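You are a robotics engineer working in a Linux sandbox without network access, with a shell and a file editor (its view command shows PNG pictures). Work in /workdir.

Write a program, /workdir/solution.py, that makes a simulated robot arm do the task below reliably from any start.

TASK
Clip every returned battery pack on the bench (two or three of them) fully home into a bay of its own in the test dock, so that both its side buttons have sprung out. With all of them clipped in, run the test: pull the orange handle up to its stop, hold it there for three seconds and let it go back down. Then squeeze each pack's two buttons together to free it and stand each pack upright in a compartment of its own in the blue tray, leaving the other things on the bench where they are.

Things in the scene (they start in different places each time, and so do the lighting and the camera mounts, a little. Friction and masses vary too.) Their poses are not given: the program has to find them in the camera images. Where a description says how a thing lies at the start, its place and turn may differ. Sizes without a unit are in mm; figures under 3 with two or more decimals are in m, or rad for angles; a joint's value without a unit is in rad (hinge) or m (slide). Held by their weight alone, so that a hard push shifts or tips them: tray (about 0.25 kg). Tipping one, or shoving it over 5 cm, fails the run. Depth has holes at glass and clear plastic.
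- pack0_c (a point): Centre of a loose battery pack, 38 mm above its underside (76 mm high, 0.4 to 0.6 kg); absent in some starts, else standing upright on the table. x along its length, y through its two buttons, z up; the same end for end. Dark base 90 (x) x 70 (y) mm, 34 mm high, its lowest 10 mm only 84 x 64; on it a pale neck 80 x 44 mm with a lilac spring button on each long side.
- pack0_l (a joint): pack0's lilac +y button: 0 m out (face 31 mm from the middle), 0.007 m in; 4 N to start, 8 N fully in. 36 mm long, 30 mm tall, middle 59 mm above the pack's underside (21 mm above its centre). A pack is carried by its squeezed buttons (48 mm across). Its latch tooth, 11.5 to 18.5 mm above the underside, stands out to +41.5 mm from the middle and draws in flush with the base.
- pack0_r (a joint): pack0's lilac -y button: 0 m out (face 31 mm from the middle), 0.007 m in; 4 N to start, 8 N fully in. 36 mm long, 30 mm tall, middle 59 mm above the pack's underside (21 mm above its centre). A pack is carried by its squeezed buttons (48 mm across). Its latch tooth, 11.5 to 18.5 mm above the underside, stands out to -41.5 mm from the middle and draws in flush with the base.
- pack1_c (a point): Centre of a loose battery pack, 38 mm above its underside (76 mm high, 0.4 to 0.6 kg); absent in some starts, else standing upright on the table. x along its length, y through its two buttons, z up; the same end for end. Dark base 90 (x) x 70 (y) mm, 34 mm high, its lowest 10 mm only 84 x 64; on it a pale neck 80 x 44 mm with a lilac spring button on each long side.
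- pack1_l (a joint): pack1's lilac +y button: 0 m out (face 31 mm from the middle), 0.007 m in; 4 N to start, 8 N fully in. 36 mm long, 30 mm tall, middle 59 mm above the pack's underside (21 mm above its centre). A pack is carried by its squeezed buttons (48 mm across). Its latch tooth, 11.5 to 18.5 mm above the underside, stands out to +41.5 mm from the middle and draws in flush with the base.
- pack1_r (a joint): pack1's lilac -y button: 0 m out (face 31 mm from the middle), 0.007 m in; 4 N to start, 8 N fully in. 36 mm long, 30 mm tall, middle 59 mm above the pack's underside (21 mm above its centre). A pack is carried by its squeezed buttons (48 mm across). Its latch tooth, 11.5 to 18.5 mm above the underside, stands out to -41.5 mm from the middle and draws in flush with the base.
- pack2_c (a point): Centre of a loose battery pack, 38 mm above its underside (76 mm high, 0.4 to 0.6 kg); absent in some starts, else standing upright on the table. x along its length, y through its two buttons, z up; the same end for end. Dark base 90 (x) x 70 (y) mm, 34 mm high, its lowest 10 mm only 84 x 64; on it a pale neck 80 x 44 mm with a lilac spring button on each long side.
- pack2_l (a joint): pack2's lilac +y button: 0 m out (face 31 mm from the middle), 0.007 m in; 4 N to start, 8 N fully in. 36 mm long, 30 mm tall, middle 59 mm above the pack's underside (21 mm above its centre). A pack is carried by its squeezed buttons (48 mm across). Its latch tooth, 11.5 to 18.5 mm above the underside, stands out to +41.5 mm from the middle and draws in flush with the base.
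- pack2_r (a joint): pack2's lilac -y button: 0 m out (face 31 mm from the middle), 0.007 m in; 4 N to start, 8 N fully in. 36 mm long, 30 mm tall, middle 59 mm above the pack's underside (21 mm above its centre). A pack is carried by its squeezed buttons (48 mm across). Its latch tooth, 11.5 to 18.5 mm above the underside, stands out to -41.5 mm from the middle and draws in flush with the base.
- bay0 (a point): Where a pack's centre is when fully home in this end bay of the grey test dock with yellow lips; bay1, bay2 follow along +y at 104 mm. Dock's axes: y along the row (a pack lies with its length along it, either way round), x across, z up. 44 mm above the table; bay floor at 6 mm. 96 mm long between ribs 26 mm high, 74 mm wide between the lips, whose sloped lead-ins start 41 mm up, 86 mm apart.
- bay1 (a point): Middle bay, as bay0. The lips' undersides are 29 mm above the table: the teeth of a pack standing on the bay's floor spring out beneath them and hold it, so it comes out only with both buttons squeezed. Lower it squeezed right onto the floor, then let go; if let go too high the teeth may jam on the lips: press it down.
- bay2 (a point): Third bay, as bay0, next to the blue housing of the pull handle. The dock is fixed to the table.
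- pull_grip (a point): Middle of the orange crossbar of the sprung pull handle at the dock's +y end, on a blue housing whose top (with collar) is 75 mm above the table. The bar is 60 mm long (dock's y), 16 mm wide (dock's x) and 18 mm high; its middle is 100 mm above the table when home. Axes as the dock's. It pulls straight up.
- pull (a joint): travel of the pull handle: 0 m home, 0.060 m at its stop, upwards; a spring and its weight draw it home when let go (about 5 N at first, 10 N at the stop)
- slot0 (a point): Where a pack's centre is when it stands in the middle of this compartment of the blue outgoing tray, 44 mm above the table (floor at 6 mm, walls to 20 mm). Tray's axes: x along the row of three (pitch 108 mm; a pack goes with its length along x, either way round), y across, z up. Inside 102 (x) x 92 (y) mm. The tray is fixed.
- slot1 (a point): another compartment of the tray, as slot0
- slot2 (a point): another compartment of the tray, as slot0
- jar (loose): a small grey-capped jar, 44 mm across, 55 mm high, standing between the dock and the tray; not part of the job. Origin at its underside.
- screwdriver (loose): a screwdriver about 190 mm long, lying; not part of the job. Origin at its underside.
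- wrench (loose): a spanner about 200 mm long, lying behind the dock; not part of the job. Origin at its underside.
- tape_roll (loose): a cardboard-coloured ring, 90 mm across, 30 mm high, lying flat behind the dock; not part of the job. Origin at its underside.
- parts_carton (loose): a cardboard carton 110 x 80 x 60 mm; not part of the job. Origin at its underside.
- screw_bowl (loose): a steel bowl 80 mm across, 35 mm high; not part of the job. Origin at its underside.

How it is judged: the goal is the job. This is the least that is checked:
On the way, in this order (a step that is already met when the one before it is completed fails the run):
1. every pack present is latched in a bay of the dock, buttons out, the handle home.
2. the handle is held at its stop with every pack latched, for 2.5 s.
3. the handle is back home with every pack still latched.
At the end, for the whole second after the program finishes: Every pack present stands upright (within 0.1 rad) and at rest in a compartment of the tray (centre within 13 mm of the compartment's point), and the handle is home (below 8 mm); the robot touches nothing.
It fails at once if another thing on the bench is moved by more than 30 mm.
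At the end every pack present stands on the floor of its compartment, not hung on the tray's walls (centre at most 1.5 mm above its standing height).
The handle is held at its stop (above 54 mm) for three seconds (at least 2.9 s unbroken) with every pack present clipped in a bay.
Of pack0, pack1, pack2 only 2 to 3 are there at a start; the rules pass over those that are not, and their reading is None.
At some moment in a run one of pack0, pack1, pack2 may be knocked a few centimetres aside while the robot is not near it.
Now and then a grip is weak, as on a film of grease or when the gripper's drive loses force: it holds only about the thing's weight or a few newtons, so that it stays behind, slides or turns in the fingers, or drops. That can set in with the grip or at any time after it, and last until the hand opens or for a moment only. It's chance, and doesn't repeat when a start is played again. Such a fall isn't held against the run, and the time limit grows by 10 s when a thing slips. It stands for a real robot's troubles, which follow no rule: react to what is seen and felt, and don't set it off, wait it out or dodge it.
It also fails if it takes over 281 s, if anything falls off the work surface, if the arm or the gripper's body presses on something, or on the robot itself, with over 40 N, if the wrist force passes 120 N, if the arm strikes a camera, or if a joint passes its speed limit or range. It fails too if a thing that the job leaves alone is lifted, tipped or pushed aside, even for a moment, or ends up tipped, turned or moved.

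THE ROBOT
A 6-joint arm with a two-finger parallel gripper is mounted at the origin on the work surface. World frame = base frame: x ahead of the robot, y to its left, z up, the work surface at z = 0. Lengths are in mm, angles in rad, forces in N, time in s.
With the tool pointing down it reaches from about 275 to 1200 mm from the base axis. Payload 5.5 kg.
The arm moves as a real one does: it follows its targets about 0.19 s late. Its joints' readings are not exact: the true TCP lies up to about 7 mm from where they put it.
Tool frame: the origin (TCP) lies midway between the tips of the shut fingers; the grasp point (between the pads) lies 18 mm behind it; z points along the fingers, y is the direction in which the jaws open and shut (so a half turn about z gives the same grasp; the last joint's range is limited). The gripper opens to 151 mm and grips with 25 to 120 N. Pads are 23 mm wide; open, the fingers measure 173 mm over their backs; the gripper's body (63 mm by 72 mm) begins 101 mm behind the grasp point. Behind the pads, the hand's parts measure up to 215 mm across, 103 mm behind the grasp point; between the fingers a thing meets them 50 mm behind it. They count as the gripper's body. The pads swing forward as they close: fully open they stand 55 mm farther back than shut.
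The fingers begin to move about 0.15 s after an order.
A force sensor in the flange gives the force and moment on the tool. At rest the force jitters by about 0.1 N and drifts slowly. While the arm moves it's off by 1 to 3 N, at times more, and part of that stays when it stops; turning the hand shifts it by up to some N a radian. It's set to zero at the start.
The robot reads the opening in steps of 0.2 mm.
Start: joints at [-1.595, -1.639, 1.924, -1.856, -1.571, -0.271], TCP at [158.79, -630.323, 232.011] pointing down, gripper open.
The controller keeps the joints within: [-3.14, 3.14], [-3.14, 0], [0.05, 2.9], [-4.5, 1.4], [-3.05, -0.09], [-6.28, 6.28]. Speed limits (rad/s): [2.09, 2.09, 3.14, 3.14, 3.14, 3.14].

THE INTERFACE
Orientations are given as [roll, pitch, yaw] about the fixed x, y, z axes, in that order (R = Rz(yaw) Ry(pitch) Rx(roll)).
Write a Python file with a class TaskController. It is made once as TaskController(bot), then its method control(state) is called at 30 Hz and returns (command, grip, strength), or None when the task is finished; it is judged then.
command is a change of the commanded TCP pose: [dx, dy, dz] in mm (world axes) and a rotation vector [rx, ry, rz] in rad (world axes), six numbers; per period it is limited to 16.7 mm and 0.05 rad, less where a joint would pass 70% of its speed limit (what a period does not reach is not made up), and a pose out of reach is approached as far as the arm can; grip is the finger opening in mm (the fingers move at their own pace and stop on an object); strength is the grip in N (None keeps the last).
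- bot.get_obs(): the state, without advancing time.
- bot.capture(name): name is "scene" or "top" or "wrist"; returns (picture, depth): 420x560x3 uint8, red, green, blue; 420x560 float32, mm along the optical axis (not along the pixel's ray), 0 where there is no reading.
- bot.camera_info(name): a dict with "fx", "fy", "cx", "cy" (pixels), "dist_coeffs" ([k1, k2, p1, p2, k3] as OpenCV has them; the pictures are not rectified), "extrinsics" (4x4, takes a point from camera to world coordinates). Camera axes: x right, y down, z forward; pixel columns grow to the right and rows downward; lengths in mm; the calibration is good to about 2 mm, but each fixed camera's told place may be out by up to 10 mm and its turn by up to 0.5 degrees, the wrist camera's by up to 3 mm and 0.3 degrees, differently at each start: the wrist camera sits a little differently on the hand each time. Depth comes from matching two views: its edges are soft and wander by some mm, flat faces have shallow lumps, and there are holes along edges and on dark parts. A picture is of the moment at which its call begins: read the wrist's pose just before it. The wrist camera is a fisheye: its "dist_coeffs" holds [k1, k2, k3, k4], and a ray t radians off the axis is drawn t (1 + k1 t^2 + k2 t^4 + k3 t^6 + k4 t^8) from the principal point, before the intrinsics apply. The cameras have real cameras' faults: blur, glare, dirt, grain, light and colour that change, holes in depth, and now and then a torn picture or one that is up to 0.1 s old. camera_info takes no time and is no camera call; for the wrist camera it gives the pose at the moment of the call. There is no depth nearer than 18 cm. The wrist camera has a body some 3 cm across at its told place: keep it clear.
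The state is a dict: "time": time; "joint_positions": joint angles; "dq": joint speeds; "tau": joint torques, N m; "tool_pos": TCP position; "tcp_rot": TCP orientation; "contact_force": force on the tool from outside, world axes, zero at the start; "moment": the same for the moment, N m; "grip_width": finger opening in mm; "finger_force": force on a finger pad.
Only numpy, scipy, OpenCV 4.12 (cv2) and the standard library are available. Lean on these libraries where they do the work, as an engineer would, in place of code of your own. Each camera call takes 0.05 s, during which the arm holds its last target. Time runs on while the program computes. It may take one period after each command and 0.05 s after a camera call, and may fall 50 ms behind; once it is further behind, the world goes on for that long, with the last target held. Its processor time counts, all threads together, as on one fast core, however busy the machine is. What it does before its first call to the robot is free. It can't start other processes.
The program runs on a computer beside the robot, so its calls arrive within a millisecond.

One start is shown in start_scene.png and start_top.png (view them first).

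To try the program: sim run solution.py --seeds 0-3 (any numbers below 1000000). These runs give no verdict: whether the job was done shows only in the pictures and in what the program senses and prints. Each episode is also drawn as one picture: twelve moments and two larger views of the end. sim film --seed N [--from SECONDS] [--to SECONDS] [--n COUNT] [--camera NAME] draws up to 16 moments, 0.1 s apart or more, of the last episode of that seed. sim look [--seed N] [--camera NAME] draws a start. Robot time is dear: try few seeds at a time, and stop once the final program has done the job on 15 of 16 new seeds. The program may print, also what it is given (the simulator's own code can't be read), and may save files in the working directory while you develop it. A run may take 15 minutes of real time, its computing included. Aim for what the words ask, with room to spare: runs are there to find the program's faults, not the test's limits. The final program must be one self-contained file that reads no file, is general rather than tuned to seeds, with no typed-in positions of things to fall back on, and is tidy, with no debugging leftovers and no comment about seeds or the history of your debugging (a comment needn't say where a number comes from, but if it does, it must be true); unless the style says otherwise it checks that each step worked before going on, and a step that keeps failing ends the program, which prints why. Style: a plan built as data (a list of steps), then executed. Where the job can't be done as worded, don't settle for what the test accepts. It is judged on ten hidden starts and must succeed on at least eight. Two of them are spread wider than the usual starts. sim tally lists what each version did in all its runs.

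View /workdir/start_scene.png

View /workdir/start_top.png

```bash
cd /workdir; ls -la; sim --help; nproc; python3 -V; python3 -c "import matplotlib"
```

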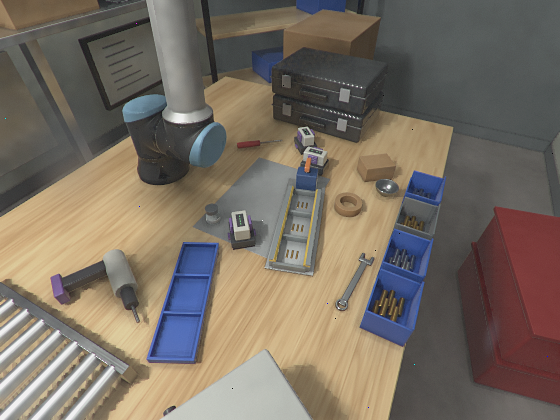

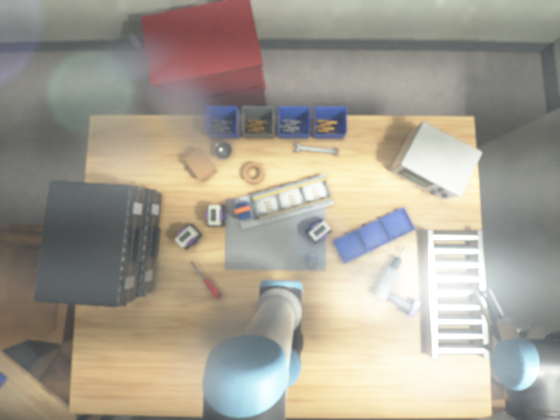

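```text
total 604
drwxr-xr-x  3 agent agent   4096 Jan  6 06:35 .
drwxr-xr-x 23 root  root    4096 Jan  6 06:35 ..
drwxr-xr-x  2 agent agent   4096 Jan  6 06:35 pics
-rw-r--r--  1 agent agent 356635 Jan  1  1970 start_scene.png
-rw-r--r--  1 agent agent 243006 Jan  1  1970 start_top.png
usage: sim [-h] {run,look,film,tally} ...

positional arguments:
  {run,look,film,tally}

options:
  -h, --help            show this help message and exit
4
Python 3.13.15
Traceback (most recent call last):
  File "<string>", line 1, in <module>
    import matplotlib
ModuleNotFoundError: No module named 'matplotlib'
```

```bash
cd /workdir; for c in run look film tally; do sim $c --help; done; ls pics; python3 -c "import numpy,scipy,cv2;print(numpy.__version__,scipy.__version__,cv2.__version__)"; pip list 2>/dev/null
```

```bash
cd /workdir; mkdir -p d; cat > probe.py <<'E'
import numpy as np, pickle, os, time
class TaskController:
    def __init__(s,bot):
        s.bot=bot
    def control(s,st):
        out={'st':st}
        print(st)
        for n in ['scene','top','wrist']:
            ci=s.bot.camera_info(n); im,d=s.bot.capture(n)
            out[n]=(ci,im,d); print(n,ci)
        pickle.dump(out,open('d/p_%d.pk'%(time.time()*1000),'wb'))
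        return None
E
sim run probe.py --seeds 0-3; ls d pics
```

```text
usage: sim run [-h] [--seeds SEEDS] [--film] program

positional arguments:
  program

options:
  -h, --help     show this help message and exit
  --seeds SEEDS
  --film
usage: sim look [-h] [--seed SEED] [--camera CAMERA]

options:
  -h, --help       show this help message and exit
  --seed SEED
  --camera CAMERA
usage: sim film [-h] [--seed SEED] [--from START] [--to STOP] [--n N]
                [--camera CAMERA]

options:
  -h, --help       show this help message and exit
  --seed SEED
  --from START
  --to STOP
  --n N
  --camera CAMERA
usage: sim tally [-h] [program]

positional arguments:
  program

options:
  -h, --help  show this help message and exit
2.3.5 1.16.1 4.12.0
```

```text
seed 0: ran (1.45 s)
  peaks (forces smoothed over 0.04 s; joint_speed as a share of its limit): {'wrist_N': 0.04, 'joint_speed': 0.0}
  printed:
    {'time': 0.0, 'joint_positions': array([-1.5950048 , -1.63870248,  1.92420913, -1.85629832, -1.57080175,
           -0.27101233]), 'dq': array([ 0.00168512, -0.00112677, -0.00365045, -0.00164332, -0.00291861,
           -0.00018775]), 'tau': array([ 1.59822863e-02, -4.07030789e+01, -4.70764592e+01, -4.51579562e+00,
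           -2.21553083e-02,  6.31421172e-03]), 'tool_pos': array([ 158.78683092, -630.31734532,  232.00612553]), 'tcp_rot': array([ 3.14158868e+00,  5.93788149e-06, -1.32399247e+00]), 'contact_force': array([0., 0., 0.]), 'moment': array([-5.52219467e-05, -7.76990432e-04,  4.70009593e-04]), 'finger_force': 0.0, 'grip_width': 150.75}
    scene {'fx': 320.4075, 'fy': 320.45125, 'cx': 281.24125000000004, 'cy': 205.66750000000002, 'dist_coeffs': array([-0.03299,  0.0374 ,  0.00034, -0.00014, -0.01302]), 'extrinsics': array([[ 8.85670300e-01,  3.19000806e-01, -3.37381988e-01,
             8.30708674e+02],
           [ 4.64314677e-01, -6.08515290e-01,  6.43522356e-01,
            -6.54989662e+02],
           [-1.79476314e-05, -7.26600047e-01, -6.87060676e-01,
             7.53924088e+02],
           [ 0.00000000e+00,  0.00000000e+00,  0.00000000e+00,
             1.00000000e+00]])}
    top {'fx': 293.0, 'fy': 293.0, 'cx': 283.25, 'cy': 209.5, 'dist_coeffs': array([-0.0212,  0.    ,  0.    ,  0.    ,  0.    ]), 'extrinsics': array([[-1.01812716e-02, -9.93715431e-01,  1.11471896e-01,
             3.89260908e+02],
           [-9.99946804e-01,  9.93353650e-03, -2.77757466e-03,
            -3.80519440e+01],
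           [ 1.65280865e-03, -1.11494246e-01, -9.93763705e-01,
             1.22109854e+03],
           [ 0.00000000e+00,  0.00000000e+00,  0.00000000e+00,
             1.00000000e+00]])}
    wrist {'fx': 366.8875, 'fy': 366.625, 'cx': 279.5, 'cy': 209.5, 'dist_coeffs': array([-0.012,  0.   ,  0.   ,  0.   ]), 'extrinsics': array([[-9.69669944e-01, -2.29863342e-01, -8.30845604e-02,
             1.69414807e+02],
           [-2.44415547e-01,  9.13467307e-01,  3.25328325e-01,
            -7.21285362e+02],
           [ 1.11397347e-03,  3.35768257e-01, -9.41943967e-01,
             4.55335901e+02],
           [ 0.00000000e+00,  0.00000000e+00,  0.00000000e+00,
             1.00000000e+00]])}
seed 1: ran (1.45 s)
  peaks (forces smoothed over 0.04 s; joint_speed as a share of its limit): {'wrist_N': 0.04, 'joint_speed': 0.0}
  printed:
    {'time': 0.0, 'joint_positions': array([-1.59499895, -1.63869712,  1.92420098, -1.85630414, -1.5708001 ,
           -0.27099686]), 'dq': array([-0.00081385,  0.00063483, -0.00311746, -0.00028972,  0.00403526,
            0.00296538]), 'tau': array([ 1.94693377e-02, -4.07241651e+01, -4.70685006e+01, -4.51340758e+00,
           -4.38607015e-03,  1.48565341e-02]), 'tool_pos': array([ 158.7910024 , -630.32360098,  232.00891364]), 'tcp_rot': array([ 3.14158796e+00, -2.80449837e-06, -1.32400209e+00]), 'contact_force': array([0., 0., 0.]), 'moment': array([0.00900576, 0.00600349, 0.00339347]), 'finger_force': 0.0, 'grip_width': 150.75}
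    scene {'fx': 320.4075, 'fy': 320.45125, 'cx': 281.24125000000004, 'cy': 205.66750000000002, 'dist_coeffs': array([-0.03299,  0.0374 ,  0.00034, -0.00014, -0.01302]), 'extrinsics': array([[ 8.89118766e-01,  3.05151448e-01, -3.41101763e-01,
             8.35232556e+02],
           [ 4.57598350e-01, -5.78933940e-01,  6.74862388e-01,
            -6.75235038e+02],
           [ 8.45984743e-03, -7.56120418e-01, -6.54377830e-01,
             7.11718673e+02],
           [ 0.00000000e+00,  0.00000000e+00,  0.00000000e+00,
             1.00000000e+00]])}
    top {'fx': 293.0, 'fy': 293.0, 'cx': 283.25, 'cy': 209.5, 'dist_coeffs': array([-0.0212,  0.    ,  0.    ,  0.    ,  0.    ]), 'extrinsics': array([[-1.99136597e-02, -9.92440479e-01,  1.21100543e-01,
             3.66807780e+02],
           [-9.99784760e-01,  2.04718664e-02,  3.36691640e-03,
            -2.59694585e+01],
           [-5.82061826e-03, -1.21007430e-01, -9.92634536e-01,
             1.23898196e+03],
           [ 0.00000000e+00,  0.00000000e+00,  0.00000000e+00,
             1.00000000e+00]])}
    wrist {'fx': 366.8875, 'fy': 366.625, 'cx': 279.5, 'cy': 209.5, 'dist_coeffs': array([-0.012,  0.   ,  0.   ,  0.   ]), 'extrinsics': array([[-9.69669944e-01, -2.29863342e-01, -8.30845604e-02,
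             1.69414644e+02],
           [-2.44415547e-01,  9.13467307e-01,  3.25328325e-01,
            -7.21285818e+02],
           [ 1.11397347e-03,  3.35768257e-01, -9.41943967e-01,
             4.55340535e+02],
           [ 0.00000000e+00,  0.00000000e+00,  0.00000000e+00,
             1.00000000e+00]])}
seed 2: ran (1.45 s)
  peaks (forces smoothed over 0.04 s; joint_speed as a share of its limit): {'wrist_N': 0.04, 'joint_speed': 0.0}
  printed:
    {'time': 0.0, 'joint_positions': array([-1.59499108, -1.63869692,  1.92420474, -1.85629887, -1.57080646,
           -0.27099217]), 'dq': array([-0.0012645 , -0.0016214 ,  0.00226645,  0.00116452,  0.00228425,
           -0.00284494]), 'tau': array([ 1.60400529e-02, -4.07383395e+01, -4.70770876e+01, -4.51611618e+00,
           -2.06962155e-02, -1.17010029e-02]), 'tool_pos': array([ 158.79352222, -630.31808513,  232.00564414]), 'tcp_rot': array([ 3.14158431e+00,  7.79544237e-06, -1.32399891e+00]), 'contact_force': array([0., 0., 0.]), 'moment': array([-0.00013825,  0.00130834,  0.00098661]), 'finger_force': 0.0, 'grip_width': 150.75}
    scene {'fx': 320.4075, 'fy': 320.45125, 'cx': 281.24125000000004, 'cy': 205.66750000000002, 'dist_coeffs': array([-0.03299,  0.0374 ,  0.00034, -0.00014, -0.01302]), 'extrinsics': array([[ 8.83537239e-01,  3.11728747e-01, -3.49552766e-01,
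             8.48735207e+02],
           [ 4.68056520e-01, -6.14580339e-01,  6.34991418e-01,
            -6.45609825e+02],
           [-1.68831779e-02, -7.24649015e-01, -6.88911288e-01,
             7.35727470e+02],
           [ 0.00000000e+00,  0.00000000e+00,  0.00000000e+00,
             1.00000000e+00]])}
    top {'fx': 293.0, 'fy': 293.0, 'cx': 283.25, 'cy': 209.5, 'dist_coeffs': array([-0.0212,  0.    ,  0.    ,  0.    ,  0.    ]), 'extrinsics': array([[ 1.38811285e-02, -9.92891628e-01,  1.18209684e-01,
             3.81743744e+02],
           [-9.99579922e-01, -1.67873878e-02, -2.36254707e-02,
            -1.09270745e+01],
           [ 2.54419639e-02, -1.17832079e-01, -9.92707564e-01,
             1.24876036e+03],
           [ 0.00000000e+00,  0.00000000e+00,  0.00000000e+00,
             1.00000000e+00]])}
    wrist {'fx': 366.8875, 'fy': 366.625, 'cx': 279.5, 'cy': 209.5, 'dist_coeffs': array([-0.012,  0.   ,  0.   ,  0.   ]), 'extrinsics': array([[-9.69669944e-01, -2.29863342e-01, -8.30845604e-02,
             1.69412082e+02],
           [-2.44415547e-01,  9.13467307e-01,  3.25328325e-01,
            -7.21281240e+02],
           [ 1.11397347e-03,  3.35768257e-01, -9.41943967e-01,
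             4.55346865e+02],
           [ 0.00000000e+00,  0.00000000e+00,  0.00000000e+00,
             1.00000000e+00]])}
seed 3: ran (1.45 s)
  peaks (forces smoothed over 0.04 s; joint_speed as a share of its limit): {'wrist_N': 0.04, 'joint_speed': 0.0}
  printed:
    {'time': 0.0, 'joint_positions': array([-1.59499675, -1.63869798,  1.9241989 , -1.85629953, -1.57079223,
           -0.27099994]), 'dq': array([-0.00185962,  0.00180337,  0.0003639 ,  0.00188387, -0.00061931,
           -0.00199631]), 'tau': array([ 2.58145328e-03, -4.07621538e+01, -4.70807103e+01, -4.49807577e+00,
           -1.31081373e-02, -2.42387754e-03]), 'tool_pos': array([ 158.79555043, -630.32260741,  232.01028258]), 'tcp_rot': array([-3.14158931e+00, -3.29329864e-06, -1.32399681e+00]), 'contact_force': array([0., 0., 0.]), 'moment': array([-0.00708974,  0.00111045,  0.00540468]), 'finger_force': 0.0, 'grip_width': 150.75}
    scene {'fx': 320.4075, 'fy': 320.45125, 'cx': 281.24125000000004, 'cy': 205.66750000000002, 'dist_coeffs': array([-0.03299,  0.0374 ,  0.00034, -0.00014, -0.01302]), 'extrinsics': array([[ 8.80490056e-01,  3.23643589e-01, -3.46398743e-01,
             8.49260574e+02],
           [ 4.74050650e-01, -6.06701317e-01,  6.38114012e-01,
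            -6.60147187e+02],
           [-3.63906450e-03, -7.26063591e-01, -6.87617931e-01,
             7.37291923e+02],
           [ 0.00000000e+00,  0.00000000e+00,  0.00000000e+00,
             1.00000000e+00]])}
    top {'fx': 293.0, 'fy': 293.0, 'cx': 283.25, 'cy': 209.5, 'dist_coeffs': array([-0.0212,  0.    ,  0.    ,  0.    ,  0.    ]), 'extrinsics': array([[ 2.34992462e-02, -9.95998742e-01,  8.62223354e-02,
             3.94308024e+02],
           [-9.99706479e-01, -2.29027863e-02,  7.90053256e-03,
            -2.74763087e+01],
           [-5.89418877e-03, -8.63826839e-02, -9.96244594e-01,
             1.24882686e+03],
           [ 0.00000000e+00,  0.00000000e+00,  0.00000000e+00,
             1.00000000e+00]])}
    wrist {'fx': 366.8875, 'fy': 366.625, 'cx': 279.5, 'cy': 209.5, 'dist_coeffs': array([-0.012,  0.   ,  0.   ,  0.   ]), 'extrinsics': array([[-9.69669944e-01, -2.29863342e-01, -8.30845604e-02,
             1.69413854e+02],
           [-2.44415547e-01,  9.13467307e-01,  3.25328325e-01,
            -7.21283740e+02],
           [ 1.11397347e-03,  3.35768257e-01, -9.41943967e-01,
             4.55338869e+02],
           [ 0.00000000e+00,  0.00000000e+00,  0.00000000e+00,
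             1.00000000e+00]])}
4 run
d:
p_1799217339141.pk
p_1799217339168.pk
p_1799217339175.pk
p_1799217339243.pk

pics:
```

```bash
cd /workdir; cat > v1.py <<'E'
import pickle,glob,cv2,numpy as np
def rays(ci,fish=False):
    K=np.array([[ci['fx'],0,ci['cx']],[0,ci['fy'],ci['cy']],[0,0,1]])
    u,v=np.meshgrid(np.arange(560.),np.arange(420.)); p=np.stack([u,v],-1).reshape(-1,1,2)
    q=(cv2.fisheye.undistortPoints if fish else cv2.undistortPoints)(p,K,ci['dist_coeffs']).reshape(420,560,2)
    return np.dstack([q,np.ones((420,560))])
if __name__=='__main__':
  rows=[]
  for f in sorted(glob.glob('d/p_*'))[:4]:
    o=pickle.load(open(f,'rb'))
    r=[];r2=[]
    for n in ['scene','top','wrist']:
        ci,im,d=o[n]; T=ci['extrinsics']
        P=(rays(ci,n=='wrist')*d[...,None])@T[:3,:3].T+T[:3,3]
        h=cv2.applyColorMap(np.clip((P[...,2]+20)*2,0,255).astype(np.uint8),cv2.COLORMAP_TURBO);h[d==0]=0
        r.append(im[...,::-1]);r2.append(h)
    rows.append(np.vstack([np.hstack(r),np.hstack(r2)]))
  cv2.imwrite('a.png',np.vstack(rows[:2]));cv2.imwrite('b.png',np.vstack(rows[2:]))
E
python3 v1.py
```

View /workdir/a.png

View /workdir/b.png

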